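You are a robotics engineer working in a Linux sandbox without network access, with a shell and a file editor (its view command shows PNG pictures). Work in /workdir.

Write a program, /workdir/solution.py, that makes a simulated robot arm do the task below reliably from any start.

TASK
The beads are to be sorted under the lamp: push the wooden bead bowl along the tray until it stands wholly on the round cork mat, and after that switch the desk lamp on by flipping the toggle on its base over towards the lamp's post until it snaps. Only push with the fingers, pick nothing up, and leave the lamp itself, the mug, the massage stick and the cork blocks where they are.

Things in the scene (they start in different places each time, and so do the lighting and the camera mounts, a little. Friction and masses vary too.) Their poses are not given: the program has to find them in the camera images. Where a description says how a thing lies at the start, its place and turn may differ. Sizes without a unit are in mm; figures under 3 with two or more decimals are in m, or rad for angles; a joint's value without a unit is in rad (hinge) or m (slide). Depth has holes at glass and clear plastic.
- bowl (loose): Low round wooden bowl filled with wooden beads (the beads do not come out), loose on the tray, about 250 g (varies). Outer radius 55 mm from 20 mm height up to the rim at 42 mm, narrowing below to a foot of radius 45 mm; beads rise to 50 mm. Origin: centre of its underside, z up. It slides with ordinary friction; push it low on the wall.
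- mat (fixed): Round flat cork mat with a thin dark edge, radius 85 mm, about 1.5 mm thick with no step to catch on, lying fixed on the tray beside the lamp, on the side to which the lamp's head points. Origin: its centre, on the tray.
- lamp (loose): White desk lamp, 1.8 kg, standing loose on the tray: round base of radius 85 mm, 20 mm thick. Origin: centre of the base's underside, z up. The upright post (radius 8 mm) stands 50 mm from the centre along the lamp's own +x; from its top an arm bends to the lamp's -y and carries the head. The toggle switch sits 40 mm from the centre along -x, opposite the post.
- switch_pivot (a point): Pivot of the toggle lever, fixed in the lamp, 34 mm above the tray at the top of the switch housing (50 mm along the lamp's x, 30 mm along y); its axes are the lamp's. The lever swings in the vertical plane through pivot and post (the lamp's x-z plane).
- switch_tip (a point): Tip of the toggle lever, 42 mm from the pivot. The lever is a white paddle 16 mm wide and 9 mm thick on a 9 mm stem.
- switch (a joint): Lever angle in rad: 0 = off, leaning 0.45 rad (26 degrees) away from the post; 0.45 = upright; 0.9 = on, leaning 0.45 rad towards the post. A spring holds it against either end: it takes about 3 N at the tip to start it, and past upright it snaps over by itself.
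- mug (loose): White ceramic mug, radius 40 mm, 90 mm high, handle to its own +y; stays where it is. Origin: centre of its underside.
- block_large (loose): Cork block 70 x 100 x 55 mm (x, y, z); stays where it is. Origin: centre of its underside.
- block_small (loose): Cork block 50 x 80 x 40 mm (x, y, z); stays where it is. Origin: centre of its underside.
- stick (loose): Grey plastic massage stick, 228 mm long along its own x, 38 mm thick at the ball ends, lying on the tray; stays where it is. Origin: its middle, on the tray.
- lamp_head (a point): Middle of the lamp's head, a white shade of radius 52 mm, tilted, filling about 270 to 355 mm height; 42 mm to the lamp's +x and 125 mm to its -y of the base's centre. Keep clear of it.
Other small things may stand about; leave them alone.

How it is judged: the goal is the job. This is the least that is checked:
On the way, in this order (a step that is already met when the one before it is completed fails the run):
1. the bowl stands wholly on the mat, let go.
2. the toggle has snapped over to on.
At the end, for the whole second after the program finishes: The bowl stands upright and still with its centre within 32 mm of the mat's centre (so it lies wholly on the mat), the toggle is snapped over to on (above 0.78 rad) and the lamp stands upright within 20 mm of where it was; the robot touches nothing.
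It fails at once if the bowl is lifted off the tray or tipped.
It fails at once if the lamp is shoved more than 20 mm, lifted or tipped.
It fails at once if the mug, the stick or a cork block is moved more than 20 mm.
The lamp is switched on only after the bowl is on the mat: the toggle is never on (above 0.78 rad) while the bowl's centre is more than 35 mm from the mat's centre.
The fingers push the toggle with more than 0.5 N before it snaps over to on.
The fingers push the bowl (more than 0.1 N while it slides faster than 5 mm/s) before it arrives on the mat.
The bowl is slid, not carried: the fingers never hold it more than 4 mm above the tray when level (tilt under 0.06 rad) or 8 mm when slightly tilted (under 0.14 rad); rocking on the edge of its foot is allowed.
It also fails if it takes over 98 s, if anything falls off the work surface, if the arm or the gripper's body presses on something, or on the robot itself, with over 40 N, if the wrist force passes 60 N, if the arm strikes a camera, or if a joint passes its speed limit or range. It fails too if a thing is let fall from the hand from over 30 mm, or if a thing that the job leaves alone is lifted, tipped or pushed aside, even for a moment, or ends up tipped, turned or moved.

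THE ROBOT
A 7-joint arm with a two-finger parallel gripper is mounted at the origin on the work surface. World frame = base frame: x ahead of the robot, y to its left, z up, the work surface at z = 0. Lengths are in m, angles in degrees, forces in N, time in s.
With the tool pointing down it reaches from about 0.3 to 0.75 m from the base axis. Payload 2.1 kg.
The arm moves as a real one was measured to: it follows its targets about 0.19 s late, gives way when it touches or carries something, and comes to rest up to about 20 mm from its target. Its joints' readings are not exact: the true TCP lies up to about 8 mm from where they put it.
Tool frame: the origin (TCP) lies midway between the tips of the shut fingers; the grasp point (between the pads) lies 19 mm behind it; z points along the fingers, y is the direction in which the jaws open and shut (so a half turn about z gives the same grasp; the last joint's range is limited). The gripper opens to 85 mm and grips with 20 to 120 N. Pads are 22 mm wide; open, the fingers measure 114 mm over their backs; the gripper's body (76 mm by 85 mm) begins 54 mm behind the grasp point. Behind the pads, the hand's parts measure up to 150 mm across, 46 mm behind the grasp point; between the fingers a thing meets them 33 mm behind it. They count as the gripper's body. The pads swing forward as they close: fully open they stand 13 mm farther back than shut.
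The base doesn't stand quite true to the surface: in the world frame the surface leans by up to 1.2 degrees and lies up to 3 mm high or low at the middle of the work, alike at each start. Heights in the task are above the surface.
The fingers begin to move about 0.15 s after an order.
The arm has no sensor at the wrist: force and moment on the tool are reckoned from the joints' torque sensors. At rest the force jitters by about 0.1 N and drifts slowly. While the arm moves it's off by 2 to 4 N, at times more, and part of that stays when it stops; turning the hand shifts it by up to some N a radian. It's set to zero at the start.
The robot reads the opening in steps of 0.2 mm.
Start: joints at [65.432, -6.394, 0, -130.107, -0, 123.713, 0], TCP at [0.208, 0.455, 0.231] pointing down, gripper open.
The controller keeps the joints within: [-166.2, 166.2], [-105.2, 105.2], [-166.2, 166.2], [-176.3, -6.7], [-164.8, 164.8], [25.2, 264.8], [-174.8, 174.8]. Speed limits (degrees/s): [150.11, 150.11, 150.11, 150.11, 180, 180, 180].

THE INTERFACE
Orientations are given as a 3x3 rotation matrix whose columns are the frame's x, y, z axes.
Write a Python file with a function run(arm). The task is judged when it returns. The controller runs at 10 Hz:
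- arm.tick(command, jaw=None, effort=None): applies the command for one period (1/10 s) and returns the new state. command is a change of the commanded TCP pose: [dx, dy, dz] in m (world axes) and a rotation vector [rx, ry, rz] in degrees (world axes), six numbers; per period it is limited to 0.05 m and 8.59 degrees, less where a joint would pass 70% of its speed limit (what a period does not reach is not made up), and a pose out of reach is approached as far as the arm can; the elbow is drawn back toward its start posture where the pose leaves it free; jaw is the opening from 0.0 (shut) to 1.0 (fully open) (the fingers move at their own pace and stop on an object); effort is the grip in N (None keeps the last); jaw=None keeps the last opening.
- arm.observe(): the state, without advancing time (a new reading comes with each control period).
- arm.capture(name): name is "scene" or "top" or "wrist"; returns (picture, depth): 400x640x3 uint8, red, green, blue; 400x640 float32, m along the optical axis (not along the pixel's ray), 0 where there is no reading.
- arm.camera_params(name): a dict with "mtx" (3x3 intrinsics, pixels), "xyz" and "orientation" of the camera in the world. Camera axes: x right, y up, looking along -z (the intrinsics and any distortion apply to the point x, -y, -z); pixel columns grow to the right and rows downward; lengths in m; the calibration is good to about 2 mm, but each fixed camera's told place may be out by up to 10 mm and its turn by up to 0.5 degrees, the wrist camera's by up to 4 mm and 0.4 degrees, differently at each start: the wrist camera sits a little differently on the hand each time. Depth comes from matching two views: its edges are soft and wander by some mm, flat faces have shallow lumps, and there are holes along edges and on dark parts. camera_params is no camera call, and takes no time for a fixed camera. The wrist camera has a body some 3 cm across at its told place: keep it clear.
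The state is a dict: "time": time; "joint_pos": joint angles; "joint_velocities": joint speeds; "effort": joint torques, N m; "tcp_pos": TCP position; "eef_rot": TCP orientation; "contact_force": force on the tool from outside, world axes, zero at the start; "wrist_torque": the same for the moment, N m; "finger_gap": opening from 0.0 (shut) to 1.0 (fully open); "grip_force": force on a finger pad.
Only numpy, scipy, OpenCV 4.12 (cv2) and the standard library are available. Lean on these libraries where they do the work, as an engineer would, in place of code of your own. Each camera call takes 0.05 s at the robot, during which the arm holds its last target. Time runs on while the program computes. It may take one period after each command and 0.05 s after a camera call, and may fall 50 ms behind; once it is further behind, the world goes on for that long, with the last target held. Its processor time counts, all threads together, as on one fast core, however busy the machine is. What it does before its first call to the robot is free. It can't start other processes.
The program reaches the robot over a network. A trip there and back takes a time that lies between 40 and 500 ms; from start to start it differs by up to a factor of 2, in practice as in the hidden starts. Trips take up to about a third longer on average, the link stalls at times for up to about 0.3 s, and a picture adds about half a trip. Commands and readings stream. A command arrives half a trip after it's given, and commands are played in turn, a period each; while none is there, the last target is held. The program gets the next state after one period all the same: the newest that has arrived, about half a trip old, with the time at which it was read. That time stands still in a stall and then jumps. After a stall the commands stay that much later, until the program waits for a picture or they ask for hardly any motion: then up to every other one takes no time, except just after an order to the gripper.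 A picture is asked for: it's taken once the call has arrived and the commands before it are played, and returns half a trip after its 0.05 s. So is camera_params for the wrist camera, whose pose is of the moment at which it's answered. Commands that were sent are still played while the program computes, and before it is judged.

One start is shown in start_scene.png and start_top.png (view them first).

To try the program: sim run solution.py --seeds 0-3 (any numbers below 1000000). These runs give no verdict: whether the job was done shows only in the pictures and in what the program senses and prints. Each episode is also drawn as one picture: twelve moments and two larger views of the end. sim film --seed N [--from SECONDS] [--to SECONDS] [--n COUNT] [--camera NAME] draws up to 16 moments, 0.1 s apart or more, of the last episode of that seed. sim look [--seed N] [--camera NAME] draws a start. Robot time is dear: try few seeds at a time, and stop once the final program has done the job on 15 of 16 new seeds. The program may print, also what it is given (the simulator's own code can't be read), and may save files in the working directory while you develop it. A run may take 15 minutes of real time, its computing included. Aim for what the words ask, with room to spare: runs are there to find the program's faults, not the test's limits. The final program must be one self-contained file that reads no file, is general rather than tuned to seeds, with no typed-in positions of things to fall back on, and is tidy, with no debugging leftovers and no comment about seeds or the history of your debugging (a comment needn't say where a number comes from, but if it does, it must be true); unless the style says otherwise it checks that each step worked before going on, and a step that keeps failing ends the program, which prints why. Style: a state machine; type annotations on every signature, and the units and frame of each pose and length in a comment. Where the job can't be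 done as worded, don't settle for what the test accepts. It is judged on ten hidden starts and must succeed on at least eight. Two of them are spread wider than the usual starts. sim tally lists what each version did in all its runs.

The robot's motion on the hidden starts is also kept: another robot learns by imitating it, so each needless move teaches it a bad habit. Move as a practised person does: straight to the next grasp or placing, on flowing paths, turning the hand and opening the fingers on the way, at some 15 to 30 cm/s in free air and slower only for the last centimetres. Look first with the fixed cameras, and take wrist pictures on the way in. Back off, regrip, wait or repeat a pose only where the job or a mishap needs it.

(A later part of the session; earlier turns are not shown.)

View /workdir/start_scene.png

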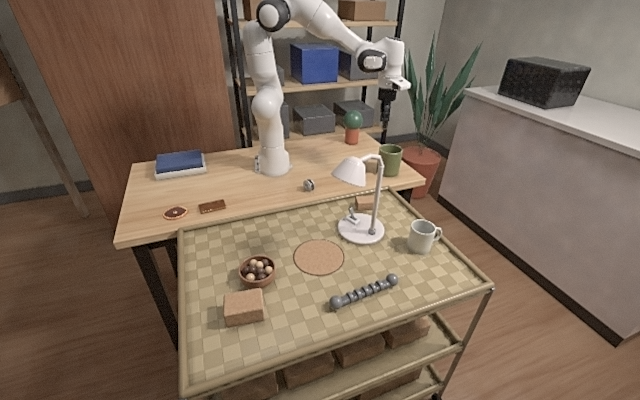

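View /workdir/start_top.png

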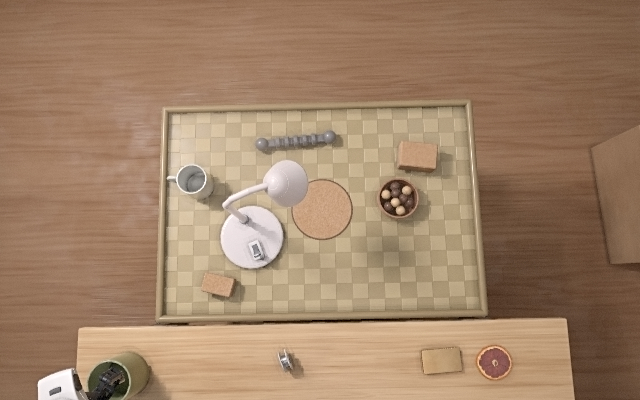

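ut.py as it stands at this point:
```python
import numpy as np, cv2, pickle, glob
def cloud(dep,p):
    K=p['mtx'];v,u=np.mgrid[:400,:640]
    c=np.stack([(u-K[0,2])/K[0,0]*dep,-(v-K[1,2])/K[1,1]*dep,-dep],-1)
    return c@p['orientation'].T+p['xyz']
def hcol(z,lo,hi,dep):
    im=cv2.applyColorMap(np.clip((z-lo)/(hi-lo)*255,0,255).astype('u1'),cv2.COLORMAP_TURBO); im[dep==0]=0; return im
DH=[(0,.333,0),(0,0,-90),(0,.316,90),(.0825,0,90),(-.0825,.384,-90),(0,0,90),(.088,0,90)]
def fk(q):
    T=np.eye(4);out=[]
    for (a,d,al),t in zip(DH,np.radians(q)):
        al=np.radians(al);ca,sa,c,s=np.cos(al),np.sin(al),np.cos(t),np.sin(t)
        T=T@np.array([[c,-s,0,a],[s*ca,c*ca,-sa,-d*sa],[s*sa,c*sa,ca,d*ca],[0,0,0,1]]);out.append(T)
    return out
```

```bash
cd /workdir; cat > solution.py <<'E'
"""Push the bead bowl onto the cork mat, then flip the desk lamp's toggle on.

The bowl is pushed with the fingers spread, so that it centres itself between them; the toggle is
pushed with the fingers together. The fixed cameras give the layout, and one wrist picture on the
way in to each push ties that layout to the hand.

Units are m, rad and s unless a comment says otherwise. Frames:
  world  the robot's base frame: x ahead, y left, z up. A "height" is measured from the tray.
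  tool   origin at the TCP, z along the fingers, y along the jaws' travel, camera on the -x side.
  lamp   origin at the centre of its base, x towards the post.
A "pose" is [x, y, z, yaw, lean_x, lean_y]: the TCP (m, world), the heading of the tool's x axis
(rad, world) and the tilt of the fingers from straight down towards world x and y (rad).
A "path" is an (n, 6) array of poses.
"""
from __future__ import annotations

from collections import Counter, deque
from dataclasses import dataclass
from enum import Enum, auto
from itertools import product
from typing import Any

import cv2
import numpy as np
from scipy.interpolate import BPoly
from scipy.ndimage import gaussian_filter1d, map_coordinates, maximum_filter1d
from scipy.optimize import least_squares
from scipy.spatial import cKDTree
from scipy.spatial.transform import Rotation

Array = np.ndarray

# The things (m).
BOWL_RADIUS = 0.055
BOWL_BAND = (0.027, 0.052)              # heights at which its rim and beads are seen
MAT_RADIUS = 0.085
BASE_RADIUS = 0.085                     # the lamp's base
BASE_BAND = (0.013, 0.027)              # heights at which its top is seen
POST_X = 0.050                          # lamp frame
PIVOT_X = -0.040                        # lamp frame
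HEAD_XY = np.array([0.042, -0.125])     # lamp frame
HEAD_RADIUS = 0.056
HEAD_BAND = (0.265, 0.360)              # heights
PADDLE_BAND = (0.058, 0.085)            # heights of the toggle's upper end
WORKSPACE = np.array([[0.30, -0.50], [0.90, 0.50]])  # corners of the searched area, world xy

# The hand (m).
JAW_TRAVEL = 0.085
PAD_HALF_WIDTH = 0.011                  # along tool x
PUSH_JAW = 0.7                          # share of the full opening
PUSH_HALF_GAP = PUSH_JAW * JAW_TRAVEL / 2
PUSH_TIP_SETBACK = 0.005                # fingertips behind the TCP at that opening, along tool z
FLIP_JAW = 0.06                         # a slit narrower than the toggle widens the pushing face
HAND_SPHERES = np.array(                # x, y, z (tool frame) and radius, at the pushing opening
    [[0, side * y, z, r] for side in (-1, 1) for y, z, r in
     ((0.034, -0.016, 0.012), (0.039, -0.036, 0.015), (0.046, -0.065, 0.020), (0.040, -0.090, 0.024))]
    + [[0, 0, -0.105, 0.048], [0, 0, -0.150, 0.048], [-0.079, -0.008, -0.150, 0.028],
       [0, 0, -0.205, 0.052], [0.042, 0.042, -0.205, 0.040], [0, 0, -0.260, 0.058], [0, 0, -0.310, 0.058]])
WRIST_Z = -0.280                        # where the wrist link meets the hand's axis, tool frame
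WRIST_LINK = 0.088                      # from there to the end of the forearm
FOREARM_RADIUS = 0.095
REACH = (0.29, 0.73)                    # comfortable TCP distance from the base axis
MAX_TWIST = np.radians(160)             # of the hand's yaw against the arm's bearing

# The job (m, rad).
HOVER_HEIGHT = 0.095                    # TCP height for the picture of the bowl
STANDOFF = 0.016                        # from the fingers to the bowl when they come down
PUSH_HEIGHT = 0.021                     # of the fingertips on the bowl's wall
RIM_LIFT = 0.010                        # added where they stand over the tray's rim
PUSH_LEAN = np.radians(16)              # near the lamp's head, to keep the wrist away from it
ON_MAT = 0.026                          # accepted distance between the centres; 0.030 is the edge
FLIP_LEAN = np.radians(20)
FLIP_HEIGHT = 0.063                     # of the fingers' leading corner on the toggle
FLIP_HOVER = (-0.125, 0.115)            # TCP for the picture of the toggle: lamp x, height
FLIP_FROM_X = -0.076                    # leading corner, lamp frame: clear of the toggle when off
FLIP_TO_X = -0.037                      # likewise: between upright (-0.0445) and the stop (-0.031)
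WANTED_CLEARANCE = 0.024

# Motion.
PERIOD = 0.1                            # s
FREE_SPEED = 0.27                       # m/s
PUSH_SPEED = 0.12                       # m/s
TOUCH_SPEED = 0.05                      # m/s
ACCELERATION = 0.45                     # m/s^2
TURN_RADIUS = 0.24                      # m of travel that one rad of turning counts for
FORCE_LIMIT = 18.0                      # N
MAX_TRIES = 3


class StepFailed(Exception):
    """A step did not have the effect it should have had."""


# ---------------------------------------------------------------- geometry

def unit(angle: float | Array) -> Array:
    """Unit vectors (..., 2) at the given headings (rad)."""
    return np.stack([np.cos(angle), np.sin(angle)], axis=-1)


def heading(vector: Array) -> Array:
    """Headings (rad) of vectors (..., 2 or more)."""
    return np.arctan2(vector[..., 1], vector[..., 0])


def length(vector: Array) -> Array:
    """Norms along the last axis."""
    return np.linalg.norm(vector, axis=-1)


def wrap(angle: float | Array) -> Array:
    """Angles (rad) brought into [-pi, pi)."""
    return (angle + np.pi) % (2 * np.pi) - np.pi


def ease(share: Array) -> Array:
    """A smooth step from 0 to 1."""
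    share = np.clip(share, 0, 1)
    return share * share * (3 - 2 * share)


def bezier(controls: list[Array], count: int) -> Array:
    """`count` samples of the Bezier curve over the control points, in their units and frame."""
    return BPoly(np.array(controls)[:, None], [0, 1])(np.linspace(0, 1, count))


def rotation(pose: Array) -> Rotation:
    """The tool's orientation in the world for a pose or a path."""
    yaw, lean_x, lean_y = pose[..., 3], pose[..., 4], pose[..., 5]
    zero = np.zeros_like(yaw)
    return (Rotation.from_rotvec(np.stack([lean_y, -lean_x, zero], axis=-1))
            * Rotation.from_rotvec(np.stack([zero, zero, yaw], axis=-1))
            * Rotation.from_rotvec([np.pi, 0, 0]))


def moved(pose: Array, xy: float | Array = 0.0, up: float = 0.0) -> Array:
    """A pose or path shifted by `xy` and `up` (m, world)."""
    result = pose.copy()
    result[..., :2] += xy
    result[..., 2] += up
    return result


def plane_z(plane: Array, xy: Array) -> Array:
    """World z (m) of the plane z = a x + b y + c at `xy` (m, world)."""
    return xy[..., 0] * plane[0] + xy[..., 1] * plane[1] + plane[2]


def thinned(points: Array, cell: float) -> Array:
    """One of the points (n, 3; m) from each cube of side `cell` (m)."""
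    keys = np.floor(points / cell).astype(np.int64) @ np.array([1, 1 << 16, 1 << 32])
    return points[np.unique(keys, return_index=True)[1]]


# ---------------------------------------------------------------- perception

class View:
    """One picture with its depth, as points over the tray."""

    def __init__(self, picture: Array, depth: Array, mtx: Array, xyz: Array, orientation: Array,
                 nearest: float = 0.0) -> None:
        """`xyz` (m) and `orientation` place the camera in the world; depths up to `nearest` (m) are dropped."""
        self.picture = picture.astype(np.float32)
        self.mtx, self.xyz, self.orientation = mtx, xyz, orientation
        world = unproject(depth, mtx) @ orientation.T.astype(np.float32) + xyz.astype(np.float32)
        valid = depth > nearest
        self.plane = fit_tray(world[::3, ::3][valid[::3, ::3]])
        height = world[..., 2] - plane_z(self.plane, world)
        self.height_image = np.where(valid, height, 1.0)
        keep = valid & (height > -0.02)
        self.xy = world[keep][:, :2]    # m, world
        self.height = height[keep]      # m

    def between(self, band: tuple[float, float]) -> Array:
        """World xy (m) of the points whose height (m) lies in `band`."""
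        return self.xy[(self.height > band[0]) & (self.height < band[1])]

    def tray_colour(self, xy: Array) -> tuple[Array, Array]:
        """RGB of the tray at `xy` (..., 2; m, world), and where the tray is really in sight."""
        local = (np.dstack([xy, plane_z(self.plane, xy)]) - self.xyz) @ self.orientation
        pixel = [self.mtx[1, 2] + self.mtx[1, 1] * local[..., 1] / local[..., 2],
                 self.mtx[0, 2] - self.mtx[0, 0] * local[..., 0] / local[..., 2]]
        colour = np.dstack([map_coordinates(self.picture[..., k], pixel, order=1) for k in range(3)])
        return colour, np.abs(map_coordinates(self.height_image, pixel, order=0, cval=1.0)) < 0.009


def unproject(depth: Array, mtx: Array) -> Array:
    """The depth image as points (rows, columns, 3; m, camera frame)."""
    right = ((np.arange(depth.shape[1]) - mtx[0, 2]) / mtx[0, 0]).astype(np.float32)
    up = ((mtx[1, 2] - np.arange(depth.shape[0])) / mtx[1, 1]).astype(np.float32)
    return np.dstack([right * depth, up[:, None] * depth, -depth])


def fit_tray(points: Array) -> Array:
    """The tray's plane (see plane_z) from points (n, 3; m, world)."""
    points = points[np.all((points[:, :2] > WORKSPACE[0]) & (points[:, :2] < WORKSPACE[1]), axis=1)
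                    & (np.abs(points[:, 2]) < 0.035)]
    if len(points) < 300:
        raise StepFailed("the tray is not in sight")
    plane = np.array([0, 0, np.percentile(points[:, 2], 30)])
    for tolerance in (0.008, 0.006, 0.004, 0.004):  # m
        near = points[np.abs(points[:, 2] - plane_z(plane, points)) < tolerance]
        plane = np.linalg.lstsq(np.c_[near[:, :2], np.ones(len(near))], near[:, 2], rcond=None)[0]
    return plane


class Grid:
    """Square cells over an area of the tray, for matching round templates."""

    CELL = 0.004  # m

    def __init__(self, area: Array, margin: float) -> None:
        """Centres are sought within the corners `area` (m, world); the cells reach `margin` (m) farther."""
        self.origin = area[0] - margin
        self.shape = tuple(np.ceil((area[1] + margin - self.origin) / self.CELL).astype(int))
        self.xy = self.origin + (np.dstack(np.indices(self.shape)) + 0.5) * self.CELL
        self.allowed = np.all((self.xy >= area[0]) & (self.xy <= area[1]), axis=-1)

    def mark(self, xy: Array) -> Array:
        """Which cells hold one of the points (n, 2; m, world)."""
        index = np.floor((xy - self.origin) / self.CELL).astype(int)
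        index = index[np.all((index >= 0) & (index < self.shape), axis=1)]
        cells = np.zeros(self.shape, np.float32)
        cells[index[:, 0], index[:, 1]] = 1
        return cells

    def ring_mean(self, cells: Array, inner: float, outer: float) -> Array:
        """For each cell, the mean over the ring between two radii (m) around it."""
        half = int(outer / self.CELL) + 1
        radius = np.hypot(*np.mgrid[-half:half + 1, -half:half + 1]) * self.CELL
        kernel = ((radius >= inner) & (radius <= outer)).astype(np.float32)
        return cv2.filter2D(cells.astype(np.float32), -1, kernel / kernel.sum(), borderType=cv2.BORDER_CONSTANT)

    def best(self, score: Array) -> tuple[Array, float]:
        """World xy (m) and score of the best allowed cell."""
        index = np.unravel_index(np.argmax(np.where(self.allowed, score, -np.inf)), self.shape)
        return self.xy[index], float(score[index])


def around(centre: Array, reach: float) -> Array:
    """Corners (m, world) of the square that reaches `reach` (m) from `centre`."""
    return np.array([centre - reach, centre + reach])


def fit_circle(edge: Array, centre: Array, radius: float, name: str) -> Array:
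    """Centre (m, world) of the circle of about `radius` (m) through edge points (n, 2), from a first guess."""
    def misfit(circle: Array) -> Array:
        return np.r_[length(edge - circle[:2]) - circle[2], np.full(3, circle[2] - radius)]

    circle = least_squares(misfit, [*centre, radius], loss="cauchy", f_scale=0.002, x_scale=0.01).x
    if np.sum(np.abs(misfit(circle)[:-3]) < 0.003) < 16:
        raise StepFailed(f"too little of the {name}'s outline is in sight")
    return circle[:2]


def find_disc(view: View, area: Array, radius: float, band: tuple[float, float], name: str) -> Array:
    """Centre (m, world) within `area` of a round thing of `radius` (m) whose top lies in the height `band` (m)."""
    grid = Grid(area, radius + 0.02)
    points = view.between(band)
    top, floor = grid.mark(points), grid.mark(view.between((-0.02, 0.007)))
    centre, score = grid.best(grid.ring_mean(top - floor, 0.75 * radius, radius)
                              - grid.ring_mean(top, radius + 0.005, radius + 0.016)
                              - grid.ring_mean(floor, 0, 0.75 * radius))
    if score < 0.25:
        raise StepFailed(f"the {name} was not found")
    points = points[np.abs(length(points - centre) - radius) < 0.010]
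    points = points[np.argsort(-length(points - centre))]
    sector = np.floor(heading(points - centre) / np.radians(5))
    outermost = points[np.unique(sector, return_index=True)[1]]
    return fit_circle(outermost, centre, radius, name)


def find_bowl(view: View, area: Array) -> Array:
    """The bowl's centre (m, world) within `area`."""
    return find_disc(view, area, BOWL_RADIUS, BOWL_BAND, "bowl")


def find_lamp_base(view: View, area: Array) -> Array:
    """The centre of the lamp's base (m, world) within `area`."""
    return find_disc(view, area, BASE_RADIUS, BASE_BAND, "lamp")


def find_mat(view: View, area: Array) -> Array:
    """The mat's centre (m, world) within `area`: a flat disc redder than the tray, with a dark edge."""
    grid = Grid(area, MAT_RADIUS + 0.025)
    colour, seen = view.tray_colour(grid.xy)
    redness = seen * (colour[..., 0] - colour[..., 1]) / (colour.sum(axis=-1) + 1)
    rings = ((MAT_RADIUS - 0.022, MAT_RADIUS - 0.002), (MAT_RADIUS + 0.002, MAT_RADIUS + 0.022))
    inside, outside = (grid.ring_mean(redness, *ring) / (grid.ring_mean(seen, *ring) + 0.02) for ring in rings)
    centre, contrast = grid.best((inside - outside) * (grid.ring_mean(seen, *rings[1]) > 0.15))
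    if contrast < 0.012:
        raise StepFailed("the mat was not found")
    rays = unit(np.radians(np.arange(0, 360, 4)))
    radii = MAT_RADIUS + np.arange(-0.011, 0.010, 0.0005)
    colour, seen = view.tray_colour(centre + rays[:, None] * radii[:, None])
    brightness = colour.sum(axis=-1)
    clear = (seen.mean(axis=1) > 0.9) & (brightness.min(axis=1) < 0.88 * np.median(brightness, axis=1))
    edge = centre + rays * radii[brightness.argmin(axis=1), None]
    return fit_circle(edge[clear], centre, MAT_RADIUS - 0.001, "mat")


def find_lamp_yaw(view: View, base: Array) -> float:
    """Heading (rad, world) of the lamp's x axis, from where its head hangs beside `base` (m, world)."""
    high = view.between(HEAD_BAND) - base
    high = high[np.abs(length(high) - length(HEAD_XY)) < HEAD_RADIUS]
    if len(high) < 100:
        raise StepFailed("the lamp's head was not found")
    head = np.median(high, axis=0)
    for _ in range(3):
        head = high[length(high - head) < HEAD_RADIUS].mean(axis=0)
    return float(wrap(heading(head) - heading(HEAD_XY)))


def find_paddle(view: View, base: Array, yaw: float) -> Array:
    """The toggle's upper end (m, world xy) on the lamp at `base` (m, world) with `yaw` (rad)."""
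    points = view.between(PADDLE_BAND)
    points = points[length(points - base - PIVOT_X * unit(yaw)) < 0.036]
    if len(points) < 40:
        raise StepFailed("the toggle is not in sight")
    return np.median(points, axis=0)


def mount_error(points: Array, half_gap: float) -> Array:
    """How far (m, tool frame) the pads appear from their true place among `points` (n, 3; m, tool frame)."""
    x, y, z = points[(points[:, 2] > -0.036) & (points[:, 2] < -0.016) & (np.abs(points[:, 0]) < 0.02)].T
    inner_faces = [y[(np.abs(x) < 0.005) & (np.abs(y - side * half_gap) < 0.007)] for side in (-1, 1)]
    if min(map(len, inner_faces)) < 20:
        return np.zeros(3)
    dy = np.mean([np.median(face) for face in inner_faces])
    near_edges = x[np.abs(np.abs(y - dy) - half_gap - 0.004) < 0.002]
    dx = np.median(near_edges) + PAD_HALF_WIDTH if len(near_edges) >= 20 else 0.0
    return np.clip([dx, dy, 0.0], -0.005, 0.005)


@dataclass
class Layout:
    """Where everything is (m, rad; world)."""

    plane: Array        # the tray, see plane_z
    bowl: Array         # xy
    mat: Array          # xy
    lamp: Array         # xy
    lamp_yaw: float
    clutter: Array      # (n, 3): xy and height of the tops of all low things but the bowl
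    correction: Array   # xy added so far to what the top camera saw

    def shift(self, place: Array, seen_at: Array, plane: Array) -> None:
        """Move everything so that `place` falls on `seen_at` (m, world xy) and the tray meets `plane` there."""
        step = seen_at - place
        self.bowl, self.mat, self.lamp = self.bowl + step, self.mat + step, self.lamp + step
        self.clutter = self.clutter + [*step, 0]
        self.correction = self.correction + step
        self.plane = self.plane + [0, 0, plane_z(plane, seen_at) - plane_z(self.plane, seen_at)]

    def head(self) -> Array:
        """World xy (m) of the lamp's head."""
        return self.lamp + length(HEAD_XY) * unit(self.lamp_yaw + heading(HEAD_XY))

    def obstacles(self, with_bowl: bool) -> cKDTree:
        """Points (m, world) on everything that the arm must not touch."""
        circle = unit(np.linspace(0, 2 * np.pi, 30, endpoint=False))
        post = self.lamp + POST_X * unit(self.lamp_yaw)
        parts = [self.clutter * [1, 1, share] for share in (1.0, 0.75, 0.5, 0.25)]
        parts += [np.c_[post + 0.008 * circle[::5], np.full(6, h)] for h in np.arange(0, HEAD_BAND[1], 0.01)]
        parts += [np.c_[self.head() + HEAD_RADIUS * circle, np.full(30, h)] for h in np.linspace(*HEAD_BAND, 8)]
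        parts += [np.c_[np.linspace(post, self.head(), 14), np.full(14, HEAD_BAND[1])]]
        if with_bowl:
            parts += [np.c_[self.bowl + r * circle, np.full(30, h)]
                      for r, h in ((BOWL_RADIUS, 0.025), (BOWL_RADIUS, 0.042), (0.040, 0.05), (0.020, 0.05))]
        points = thinned(np.vstack(parts), 0.007)
        points[:, 2] += plane_z(self.plane, points)
        return cKDTree(points)


def low_things(view: View) -> Array:
    """Points (n, 3: world xy and height; m) on what stands on the surface, less specks of depth noise."""
    points = np.c_[view.xy, view.height][(view.height > 0.009) & (view.height < 0.15)]
    neighbours = cKDTree(points).query(points, k=[5], distance_upper_bound=0.008)[0][:, 0]
    return thinned(points[np.isfinite(neighbours)], 0.005)


def survey(top: View, side: View) -> Layout:
    """The layout as the top view has it; the side view fills in what the lamp's head hides near the mat."""
    lamp = find_lamp_base(top, WORKSPACE)
    yaw = find_lamp_yaw(top, lamp)
    bowl = find_bowl(top, WORKSPACE)
    mat = find_mat(top, WORKSPACE)
    clutter = low_things(top)
    try:
        extra = low_things(side) + [*(mat - find_mat(side, around(mat, 0.04))), 0]
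        extra = extra[length(extra[:, :2] - mat) < 0.16]
        covered = cKDTree(top.xy[(top.height < 0.15) & (length(top.xy - mat) < 0.17)])
        clutter = np.vstack([clutter, extra[covered.query(extra[:, :2])[0] > 0.006]])
    except StepFailed as reason:
        print(f"going by the top view alone: {reason}")
    clutter = clutter[length(clutter[:, :2] - bowl) > BOWL_RADIUS + 0.010]
    return Layout(top.plane, bowl, mat, lamp, yaw, clutter, np.zeros(2))


# ---------------------------------------------------------------- planning

def hand_clearance(path: Array, obstacles: cKDTree) -> Array:
    """For each pose, the gap (m) between the obstacles and the hand, wrist and forearm's end."""
    axes = rotation(path).as_matrix()
    centres = path[:, None, :3] + np.einsum("nij,kj->nki", axes, HAND_SPHERES[:, :3])
    wrist = path[:, :3] + WRIST_Z * axes[:, :, 2]
    forearm = moved(wrist, -WRIST_LINK * unit(heading(wrist)))
    gaps = [obstacles.query(centres[:, k], distance_upper_bound=r + 0.06)[0] - r
            for k, r in enumerate(HAND_SPHERES[:, 3])]
    gaps.append(obstacles.query(forearm, distance_upper_bound=FOREARM_RADIUS + 0.06)[0] - FOREARM_RADIUS)
    return np.min(gaps, axis=0)


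def crowding(clearance: Array, wanted: float) -> Array:
    """Cost of each path (rows) for the clearances (m) along it that fall short of `wanted` (m)."""
    shortfall = (np.maximum(wanted - clearance, 0) / 0.005) ** 2
    return shortfall.max(axis=-1) + shortfall.mean(axis=-1)


def push_path(layout: Layout, goal: Array, bend: float, count: int) -> tuple[Array, Array]:
    """The bowl's track (n, 2; m, world) to `goal`, bowed sideways by `bend` of its length, and the hand's path."""
    chord = goal - layout.bowl
    track = bezier([layout.bowl, layout.bowl + chord / 2 + bend * np.array([-chord[1], chord[0]]), goal], count)
    course = np.unwrap(heading(np.gradient(track, axis=0, edge_order=2)))
    behind = track - np.sqrt(BOWL_RADIUS ** 2 - PUSH_HALF_GAP ** 2) * unit(course)
    lean = PUSH_LEAN * ease((0.34 - length(behind - layout.head())) / 0.18)
    tcp = behind - (PAD_HALF_WIDTH * np.cos(lean) - PUSH_TIP_SETBACK * np.sin(lean))[:, None] * unit(course)
    stretch = np.maximum(length(tcp) - REACH[1], 0) / -WRIST_Z  # leaning outwards keeps the wrist in reach
    yaw = course - course[0] + heading(tcp[0]) + wrap(course[0] + np.pi - heading(tcp[0]))  # camera leading
    return track, np.c_[tcp, plane_z(layout.plane, tcp) + PUSH_HEIGHT - PUSH_TIP_SETBACK, yaw,
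                        lean[:, None] * unit(course) + stretch[:, None] * unit(heading(tcp))]


def backward(pose: Array) -> Array:
    """World xy direction away from the bowl for a pushing pose."""
    return unit(pose[3])


def plan_push(layout: Layout) -> Array:
    """The straightest clear path that pushes the bowl to the mat's middle, from first touch to the end."""
    footprints = cKDTree(layout.clutter[:, :2])
    obstacles = layout.obstacles(with_bowl=False)
    offsets = [np.zeros(2)] + [r * unit(a) for r in (0.006, 0.012) for a in np.radians(np.arange(0, 360, 45))]
    options = sorted(((length(offset) / 0.007) ** 2 + 12 * abs(bend), index, bend) for (index, offset), bend
                     in product(enumerate(offsets), (0, 0.1, -0.1, 0.2, -0.2, 0.35, -0.35, 0.5, -0.5)))
    best_cost, best = np.inf, None
    for cost, index, bend in options:
        if cost >= best_cost:
            break
        track, path = push_path(layout, layout.mat + offsets[index], bend, 20)
        bowl_gap = footprints.query(track)[0] - BOWL_RADIUS
        bowl_gap = np.where(bowl_gap >= bowl_gap[0] + np.minimum(length(track - track[0]) / 3, 0.03), 1.0, bowl_gap)
        cost += crowding(bowl_gap, WANTED_CLEARANCE)
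        if cost >= best_cost or np.abs(path[:, 3] - heading(path)).max() > MAX_TWIST:
            continue
        path = np.vstack([moved(path[0], STANDOFF * backward(path[0])), path])
        hand_gap = hand_clearance(moved(path, up=RIM_LIFT), obstacles)
        cost += crowding(hand_gap, 0.75 * WANTED_CLEARANCE)
        if cost < best_cost and min(bowl_gap.min(), hand_gap.min()) > -0.002:
            best_cost, best = cost, (layout.mat + offsets[index], bend)
    if best is None:
        raise StepFailed("there is no clear way to push the bowl onto the mat")
    path = push_path(layout, *best, 80)[1]
    near_rim = footprints.query(path[:, :2] + STANDOFF * unit(path[:, 3]))[0] < PUSH_HALF_GAP + 0.008
    path[:, 2] += RIM_LIFT * gaussian_filter1d(maximum_filter1d(near_rim * 1.0, 11), 3, mode="nearest")
    return path


def plan_transit(start: Array, end: Array, obstacles: cKDTree, lead: Array | None = None) -> Array:
    """The shortest clear arc between two poses, bowed up and towards the base; it sets off along `lead` (m, world)."""
    def arc(inward: float, upward: float, count: int) -> Array:
        inner = [start[:3] + share * (end[:3] - start[:3]) for share in (0.25, 0.75)]
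        inner = [moved(point, -inward * unit(heading(start + end)), upward) for point in inner]
        first = [] if lead is None else [start[:3] + lead]
        xyz = bezier([start[:3], *first, *inner, end[:3]], count)
        travelled = np.r_[0, np.cumsum(length(np.diff(xyz, axis=0)))]
        straight = 0.0 if lead is None else 0.03  # m before the hand starts to turn
        share = ease((travelled - straight) / max(travelled[-1] - straight, 0.001))
        return np.c_[xyz, start[3:] + share[:, None] * (end[3:] - start[3:])]

    shapes = list(product(np.arange(0, 0.28, 0.03), (0.0, 0.04, 0.08)))
    paths = np.array([arc(*shape, 28) for shape in shapes])
    gaps = hand_clearance(paths.reshape(-1, 6), obstacles).reshape(len(shapes), -1)
    from_ends = np.minimum(length(paths[..., :3] - start[:3]), length(paths[..., :3] - end[:3]))
    slack = np.maximum(0.04 - 0.4 * from_ends, 0)  # the ends may lie close to things
    cost = (length(np.diff(paths[..., :3], axis=1)).sum(axis=1) / 0.01 + crowding(gaps + slack, 0.045)
            + crowding(length(paths[..., :2]), REACH[0]))
    best = int(np.argmin(cost))
    if (gaps + slack)[best].min() < 0.005:
        raise StepFailed("there is no clear way for the arm")
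    return arc(*shapes[best], 120)


def flip_pose(layout: Layout, x: float, height: float) -> Array:
    """The pose for the toggle with the TCP at `x` (m, lamp frame) and `height` (m)."""
    axis = unit(layout.lamp_yaw)
    xy = layout.lamp + x * axis
    return np.r_[xy, plane_z(layout.plane, xy) + height, layout.lamp_yaw, FLIP_LEAN * axis]


def corner_pose(layout: Layout, x: float) -> Array:
    """The pose that puts the fingers' leading corner at `x` (m, lamp frame), level with the toggle."""
    return flip_pose(layout, x - PAD_HALF_WIDTH * np.cos(FLIP_LEAN), FLIP_HEIGHT - PAD_HALF_WIDTH * np.sin(FLIP_LEAN))


def timed(path: Array, limit: float | Array) -> Array:
    """The path's poses, one per period, from rest to rest within the speed `limit` (m/s, one or per pose)."""
    steps = np.diff(path, axis=0)
    span = np.maximum(length(steps[:, :3]), TURN_RADIUS * length(steps[:, 3:])) + 1e-7  # m
    curvature = length(np.diff(steps[:, :3] / span[:, None], axis=0)) / (span[1:] + span[:-1]) * 2
    speed = np.minimum(limit, np.r_[0, np.sqrt(ACCELERATION / (curvature + 1e-6)), 0])
    for k in range(len(span)):
        speed[k + 1] = min(speed[k + 1], np.sqrt(speed[k] ** 2 + 2 * ACCELERATION * span[k]))
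    for k in reversed(range(len(span))):
        speed[k] = min(speed[k], np.sqrt(speed[k + 1] ** 2 + 2 * ACCELERATION * span[k]))
    times = np.r_[0, np.cumsum(2 * span / (speed[1:] + speed[:-1]))]
    ticks = np.linspace(0, times[-1], int(np.ceil(times[-1] / PERIOD)) + 1)[1:]
    return np.column_stack([np.interp(ticks, times, column) for column in path.T])


# ---------------------------------------------------------------- the robot

class Robot:
    """Follows paths while cancelling the arm's slowly changing offset from its target."""

    def __init__(self, arm: Any) -> None:
        self.arm = arm
        camera = arm.camera_params("wrist")
        self.state = arm.observe()
        tcp, axes = self.state["tcp_pos"], self.state["eef_rot"]
        self.wrist_mtx = camera["mtx"]
        self.mount_xyz = axes.T @ (camera["xyz"] - tcp)     # m, tool frame
        self.mount_axes = axes.T @ camera["orientation"]
        self.mount_error: Array | None = None               # m, tool frame
        self.pose = np.r_[tcp, heading(axes[:, 0]), axes[:2, 2]]  # where the hand is meant to be
        self.target = tcp.copy()                            # m, world: the commanded TCP
        self.offset = np.zeros(3)                           # m, world: TCP less its target
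        self.trail = deque([tcp.copy()] * 11, maxlen=11)    # m, world: recent targets, smoothed as by the arm

    def step(self, pose: Array, jaw: float | None = None, guarded: bool = True) -> None:
        """Command `pose` for one period; if `guarded`, fail on a hard contact."""
        target = pose[:3] - self.offset
        turn = (rotation(pose) * rotation(self.pose).inv()).as_rotvec(degrees=True)
        last_time = self.state["time"]
        self.state = self.arm.tick([*(target - self.target), *turn], jaw=jaw)
        self.pose, self.target = pose, target
        self.trail.append(self.trail[-1] + 0.55 * (target - self.trail[-1]))
        if self.state["time"] > last_time:
            self.update_offset()
        force = length(self.state["contact_force"])
        if guarded and force > FORCE_LIMIT:
            raise StepFailed(f"the hand met something with {force:.0f} N")

    def update_offset(self) -> None:
        """Learn from the TCP's distance to the recent targets' trail, which the link's delay does not affect."""
        trail = np.array(self.trail)[:-1]
        steps = np.diff(trail, axis=0)
        away = self.state["tcp_pos"] - self.offset - trail[:-1]
        share = np.clip(np.sum(away * steps, axis=1) / (np.sum(steps ** 2, axis=1) + 1e-12), 0, 1)
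        misses = away - share[:, None] * steps
        gain = np.interp(length(steps).max() / PERIOD, (0.12, 0.25), (0.3, 0.1))
        correction = np.clip(gain * misses[np.argmin(length(misses))], -0.002, 0.002)
        self.offset = np.clip(self.offset + correction, -0.025, 0.025)

    def follow(self, path: Array, limit: float | Array, jaw: float | None = None, guarded: bool = True) -> None:
        """Move along `path` within the speed `limit` (m/s), setting the jaw on the way."""
        for pose in timed(path, limit):
            self.step(pose, jaw, guarded)

    def arrive(self, direction: Array, tolerance: float) -> None:
        """Keep pushing along `direction` (world xy) until the TCP is within `tolerance` (m) of its goal."""
        goal = self.pose
        for _ in range(30):
            if (goal[:2] - self.state["tcp_pos"][:2]) @ direction < tolerance:
                return
            self.step(goal)
        raise StepFailed("the hand did not get to the end of its push")

    def fixed_view(self, name: str) -> View:
        """A picture from a fixed camera."""
        picture, depth = self.arm.capture(name)
        camera = self.arm.camera_params(name)
        return View(picture, depth, camera["mtx"], camera["xyz"], camera["orientation"])

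    def wrist_view(self) -> View:
        """A wrist picture without the fingers in it; the first also calibrates the camera against the pads."""
        picture, depth = self.arm.capture("wrist")
        self.state = self.arm.observe()
        self.trail.extend([self.target] * 4)
        local = unproject(depth, self.wrist_mtx) @ self.mount_axes.T.astype(np.float32) + self.mount_xyz
        if self.mount_error is None:
            self.mount_error = mount_error(local[depth > 0], self.state["finger_gap"] * JAW_TRAVEL / 2)
        half_gap = self.state["finger_gap"] * JAW_TRAVEL / 2
        hand = (np.abs(local[..., 0]) < 0.022) & (local[..., 2] < 0.006) & (np.abs(local[..., 1]) < half_gap + 0.05)
        depth = np.where(cv2.dilate((hand & (depth > 0)).astype(np.uint8), np.ones((9, 9), np.uint8)), 0, depth)
        tcp, axes = self.state["tcp_pos"], self.state["eef_rot"]
        return View(picture, depth, self.wrist_mtx, tcp + axes @ (self.mount_xyz - self.mount_error),
                    axes @ self.mount_axes)


# ---------------------------------------------------------------- the job

class State(Enum):
    SURVEY = auto()
    REACH_BOWL = auto()
    PUSH_BOWL = auto()
    REFIND_BOWL = auto()
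    REACH_TOGGLE = auto()
    FLIP_TOGGLE = auto()
    DONE = auto()


class Job:
    """The state machine: each state's method checks its own result and returns the next state."""

    AFTER_FAILURE = {State.SURVEY: State.SURVEY, State.REACH_BOWL: State.REFIND_BOWL,
                     State.PUSH_BOWL: State.REFIND_BOWL, State.REFIND_BOWL: State.REFIND_BOWL,
                     State.REACH_TOGGLE: State.REACH_TOGGLE, State.FLIP_TOGGLE: State.REACH_TOGGLE}

    layout: Layout
    push: Array  # the planned path from the first touch of the bowl to the mat

    def __init__(self, robot: Robot) -> None:
        self.robot = robot
        self.failures: Counter[State] = Counter()

    def run(self) -> None:
        """Step through the states until the job is done or one of them keeps failing."""
        steps = {State.SURVEY: self.survey, State.REACH_BOWL: self.reach_bowl, State.PUSH_BOWL: self.push_bowl,
                 State.REFIND_BOWL: self.refind_bowl, State.REACH_TOGGLE: self.reach_toggle,
                 State.FLIP_TOGGLE: self.flip_toggle}
        state = State.SURVEY
        while state is not State.DONE:
            try:
                state = steps[state]()
            except StepFailed as reason:
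                self.failures[state] += 1
                print(f"{state.name} failed: {reason}")
                self.ease_off()
                if self.failures[state] == MAX_TRIES:
                    print(f"giving up: {state.name} failed {MAX_TRIES} times")
                    return
                state = self.AFTER_FAILURE[state]
        print("done: the bowl is on the mat and the lamp is on")

    def ease_off(self) -> None:
        """If the hand is low, draw it back from whatever it was pushing and lift it clear."""
        pose = self.robot.pose
        if pose[2] < HOVER_HEIGHT - 0.02:
            at_toggle = length(pose[:2] - self.layout.lamp) < BASE_RADIUS + 0.03
            back = moved(pose, 0.02 * (-unit(pose[3]) if at_toggle else backward(pose)), 0.01)
            self.robot.follow(bezier([pose, back, moved(back, up=0.08)], 30), PUSH_SPEED, guarded=False)

    def survey(self) -> State:
        """Find everything with the fixed cameras."""
        self.layout = survey(self.robot.fixed_view("top"), self.robot.fixed_view("scene"))
        return State.REACH_BOWL

    def reach_bowl(self) -> State:
        """Go to above the start of the push and sight the bowl with the wrist camera."""
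        layout, robot = self.layout, self.robot
        push = plan_push(layout)
        hover = moved(push[0], STANDOFF / 2 * backward(push[0]))
        hover[2] = plane_z(layout.plane, hover) + HOVER_HEIGHT
        robot.follow(plan_transit(robot.pose, hover, layout.obstacles(with_bowl=True)), FREE_SPEED, PUSH_JAW)
        view = robot.wrist_view()
        bowl, z = layout.bowl, plane_z(layout.plane, layout.bowl)
        layout.shift(bowl, find_bowl(view, around(bowl, 0.04)), view.plane)
        self.push = moved(push, layout.bowl - bowl, plane_z(layout.plane, layout.bowl) - z)
        return State.PUSH_BOWL

    def push_bowl(self) -> State:
        """Swing down behind the bowl, push it to the mat in one stroke and see that it is there."""
        layout, robot, push = self.layout, self.robot, self.push
        behind = moved(push[0], 1.5 * STANDOFF * backward(push[0]))
        descent = bezier([robot.pose, moved(behind, up=0.045), moved(behind, up=0.004), behind, push[0]], 40)
        path = np.vstack([descent[:-1], push])
        from_touch, to_end = length(path[:, :3] - push[0, :3]), length(path[:, :3] - push[-1, :3])
        robot.follow(path, np.interp(np.minimum(from_touch, to_end), (0.008, 0.04), (TOUCH_SPEED, PUSH_SPEED)))
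        robot.arrive(-backward(push[-1]), 0.008)
        view = robot.wrist_view()
        bowl, mat = find_bowl(view, around(layout.mat, 0.06)), find_mat(view, around(layout.mat, 0.03))
        layout.shift(layout.mat, mat, view.plane)
        layout.bowl = bowl
        print(f"the bowl is {1000 * length(bowl - mat):.0f} mm from the mat's centre")
        if length(bowl - mat) > ON_MAT:
            raise StepFailed("the bowl is not wholly on the mat")
        return State.REACH_TOGGLE

    def refind_bowl(self) -> State:
        """After a mishap, draw the arm out of the top camera's way and look where the bowl is."""
        layout, robot = self.layout, self.robot
        aside = robot.pose.copy()
        aside[:3] = *(REACH[0] + 0.02) * unit(min(heading(aside), heading(layout.mat) - 0.6)), 0.18
        aside[4:] = 0
        if length(aside - robot.pose) > 0.01:
            robot.follow(plan_transit(robot.pose, aside, layout.obstacles(with_bowl=True)), FREE_SPEED)
        layout.bowl = find_bowl(robot.fixed_view("top"), WORKSPACE) + layout.correction
        return State.REACH_TOGGLE if length(layout.bowl - layout.mat) < ON_MAT else State.REACH_BOWL

    def reach_toggle(self) -> State:
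        """Leave the bowl, go round the lamp's head and sight the toggle between the fingers."""
        layout, robot = self.layout, self.robot
        at_bowl = length(robot.pose[:2] - layout.bowl) < BOWL_RADIUS + 0.02 and robot.pose[2] < HOVER_HEIGHT / 2
        lead = np.r_[0.06 * backward(robot.pose), 0.08] if at_bowl else None
        hover = flip_pose(layout, *FLIP_HOVER)
        robot.follow(plan_transit(robot.pose, hover, layout.obstacles(with_bowl=True), lead), FREE_SPEED, PUSH_JAW)
        view = robot.wrist_view()
        layout.shift(layout.lamp, find_lamp_base(view, around(layout.lamp, 0.035)), view.plane)
        paddle = find_paddle(view, layout.lamp, layout.lamp_yaw)
        if self.is_on(paddle):
            return State.DONE
        layout.lamp_yaw = float(heading(layout.lamp - paddle))
        return State.FLIP_TOGGLE

    def flip_toggle(self) -> State:
        """Close the fingers on the way down, push the toggle past upright, lift away and see that it is on."""
        layout, robot = self.layout, self.robot
        axis = unit(layout.lamp_yaw)
        start = corner_pose(layout, FLIP_FROM_X)
        end = corner_pose(layout, FLIP_TO_X + 0.003 * self.failures[State.FLIP_TOGGLE])
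        descent = bezier([robot.pose, moved(start, -0.025 * axis), start], 30)
        path = np.vstack([descent[:-1], np.linspace(start, end, 30)])
        robot.follow(path, np.interp(length(path[:, :3] - end[:3]), (0.035, 0.07), (TOUCH_SPEED, PUSH_SPEED)), FLIP_JAW)
        robot.arrive(axis, 0.004)
        away = moved(end, -0.012 * axis)
        robot.follow(bezier([end, moved(away, up=0.01), moved(away, up=0.09)], 30), FREE_SPEED)
        view = robot.wrist_view()
        lamp = find_lamp_base(view, around(layout.lamp, 0.035))
        print(f"the lamp is {1000 * length(lamp - layout.lamp):.0f} mm from where it was seen before the push")
        layout.lamp = lamp
        if not self.is_on(find_paddle(view, layout.lamp, layout.lamp_yaw)):
            raise StepFailed("the toggle did not snap over")
        return State.DONE

    def is_on(self, paddle: Array) -> bool:
        """Whether the toggle, with its upper end at `paddle` (m, world xy), leans towards the post."""
        past_pivot = (paddle - self.layout.lamp) @ unit(self.layout.lamp_yaw) - PIVOT_X  # m
        print(f"the toggle's end is {1000 * past_pivot:+.0f} mm from its pivot towards the post")
        return bool(past_pivot > 0.006)


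def run(arm: Any) -> None:
    """Do the job."""
    Job(Robot(arm)).run()
E
cat > off.py <<'E'
from ut import *
import time, solution as S
np.set_printoptions(precision=3,suppress=True,linewidth=200)
ims=[]
for f in sorted(glob.glob('data/g*')):
    d=pickle.load(open(f,'rb'));t=time.process_time()
    V=[S.View(d[n][0],d[n][1],d[n][2]['mtx'],d[n][2]['xyz'],d[n][2]['orientation']) for n in('top','scene')]
    L=S.survey(*V);t1=time.process_time()
    push=S.plan_push(L);t2=time.process_time()
    hover=push[0].copy();hover[2]=.095
    s=d['s'];p0=np.r_[s['tcp_pos'],S.heading(s['eef_rot'][:,0]),0,0]
    a=S.plan_transit(p0,hover,L.obstacles(True));t3=time.process_time()
    goal=push[-1,:2]-.0555*S.backward(push[-1]);b0=L.bowl;ob=L.obstacles(False)
    L.bowl=goal
    b=S.plan_transit(push[-1],S.flip_pose(L,*S.FLIP_HOVER),L.obstacles(True),np.r_[.06*S.backward(push[-1]),.08]);t4=time.process_time()
    fp=S.cKDTree(L.clutter[:,:2])
    print('bowl',b0,'mat',L.mat,'lamp',L.lamp,round(np.degrees(L.lamp_yaw)),'goal',goal-L.mat,'matgap %.3f bowlgap %.3f'%(fp.query(L.mat)[0]-.055,fp.query(b0)[0]-.055),'t',np.diff([t,t1,t2,t3,t4]))
    print('   clr',np.array([S.hand_clearance(x,ob).min() for x in(a,push,b)]),'minr',np.array([S.length(x[:,:2]).min() for x in (a,b)]),'scene diff',S.find_bowl(V[1],S.WORKSPACE)-b0,S.find_mat(V[1],S.WORKSPACE)-L.mat,S.find_lamp_base(V[1],S.WORKSPACE)-L.lamp,'z0',push[0,2]-S.plane_z(L.plane,push[0]))
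    im=np.full((450,550,3),255,'u1');px=lambda p:(int(275-p[1]*500),int(500-p[0]*500))
    for p in L.clutter:cv2.circle(im,px(p),1,(150,150,150),-1)
    for c,r,col in((b0,.055,(0,0,200)),(goal,.055,(0,0,200)),(L.mat,.085,(0,150,200)),(L.lamp,.085,(0,0,0)),(L.head(),.056,(200,0,200))):cv2.circle(im,px(c),int(r*500),col)
    for x,col in((a,(200,0,0)),(push,(0,0,255)),(b,(0,150,0))):
        for p in S.timed(x,.27):cv2.circle(im,px(p),2,col,-1)
    ims.append(im)
cv2.imwrite('m.png',np.vstack([np.hstack(ims[i:i+4]) for i in range(0,len(ims)//4*4,4)]))
E
OMP_NUM_THREADS=1 OPENBLAS_NUM_THREADS=1 python3 off.py
```

View /workdir/m.png

```text
bowl [ 0.582 -0.245] mat [ 0.651 -0.048] lamp [0.594 0.16 ] 17 goal [0. 0.] matgap 0.052 bowlgap 0.083 t [0.16  0.008 0.025 0.037]
   clr [  inf 0.057 0.041] minr [0.382 0.491] scene diff [ 0.01  -0.014] [ 0.009 -0.015] [ 0.01  -0.018] z0 0.016
bowl [ 0.588 -0.261] mat [ 0.541 -0.123] lamp [0.593 0.086] -14 goal [-0.  0.] matgap 0.078 bowlgap 0.010 t [0.151 0.009 0.025 0.03 ]
   clr [0.051 0.019 0.039] minr [0.353 0.444] scene diff [ 0.001 -0.002] [ 0.004 -0.003] [ 0.002 -0.005] z0 0.026000000000000002
bowl [ 0.476 -0.323] mat [0.551 0.075] lamp [0.566 0.291] 2 goal [0. 0.] matgap 0.043 bowlgap 0.040 t [0.142 0.008 0.028 0.044]
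   clr [  inf 0.029 0.045] minr [0.333 0.511] scene diff [ 0.    -0.009] [-0.004 -0.004] [-0.004 -0.005] z0 0.025940050915668075
bowl [ 0.5   -0.272] mat [0.528 0.016] lamp [0.53 0.22] -4 goal [ 0.008 -0.008] matgap -0.006 bowlgap 0.010 t [0.145 0.04  0.026 0.041]
   clr [  inf 0.022 0.039] minr [0.35  0.427] scene diff [0.005 0.005] [0.004 0.003] [0.001 0.004] z0 0.016
bowl [ 0.625 -0.341] mat [0.508 0.086] lamp [0.526 0.287] -2 goal [0.012 0.   ] matgap -0.002 bowlgap 0.011 t [0.151 0.041 0.025 0.035]
   clr [0.059 0.017 0.034] minr [0.391 0.45 ] scene diff [-0.009  0.009] [-0.005  0.009] [-0.003  0.006] z0 0.026000000000000002
bowl [ 0.509 -0.213] mat [ 0.573 -0.098] lamp [0.546 0.098] 8 goal [-0.008 -0.008] matgap -0.007 bowlgap 0.010 t [0.142 0.046 0.025 0.034]
   clr [  inf 0.02  0.039] minr [0.357 0.43 ] scene diff [-0.015  0.   ] [-0.015  0.   ] [-0.014 -0.001] z0 0.026000000000000002
bowl [ 0.516 -0.324] mat [ 0.623 -0.029] lamp [0.691 0.181] -18 goal [0. 0.] matgap 0.075 bowlgap 0.036 t [0.144 0.009 0.025 0.026]
   clr [  inf 0.027 0.044] minr [0.345 0.567] scene diff [0.009 0.009] [0.007 0.006] [0.009 0.003] z0 0.02597803861507113
bowl [ 0.572 -0.324] mat [0.563 0.02 ] lamp [0.656 0.199] -22 goal [-0.008 -0.008] matgap -0.013 bowlgap 0.012 t [0.141 0.073 0.029 0.04 ]
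   clr [  inf 0.028 0.049] minr [0.373 0.514] scene diff [ 0.003 -0.006] [ 0.002 -0.006] [ 0.004 -0.008] z0 0.025992811862855136
```

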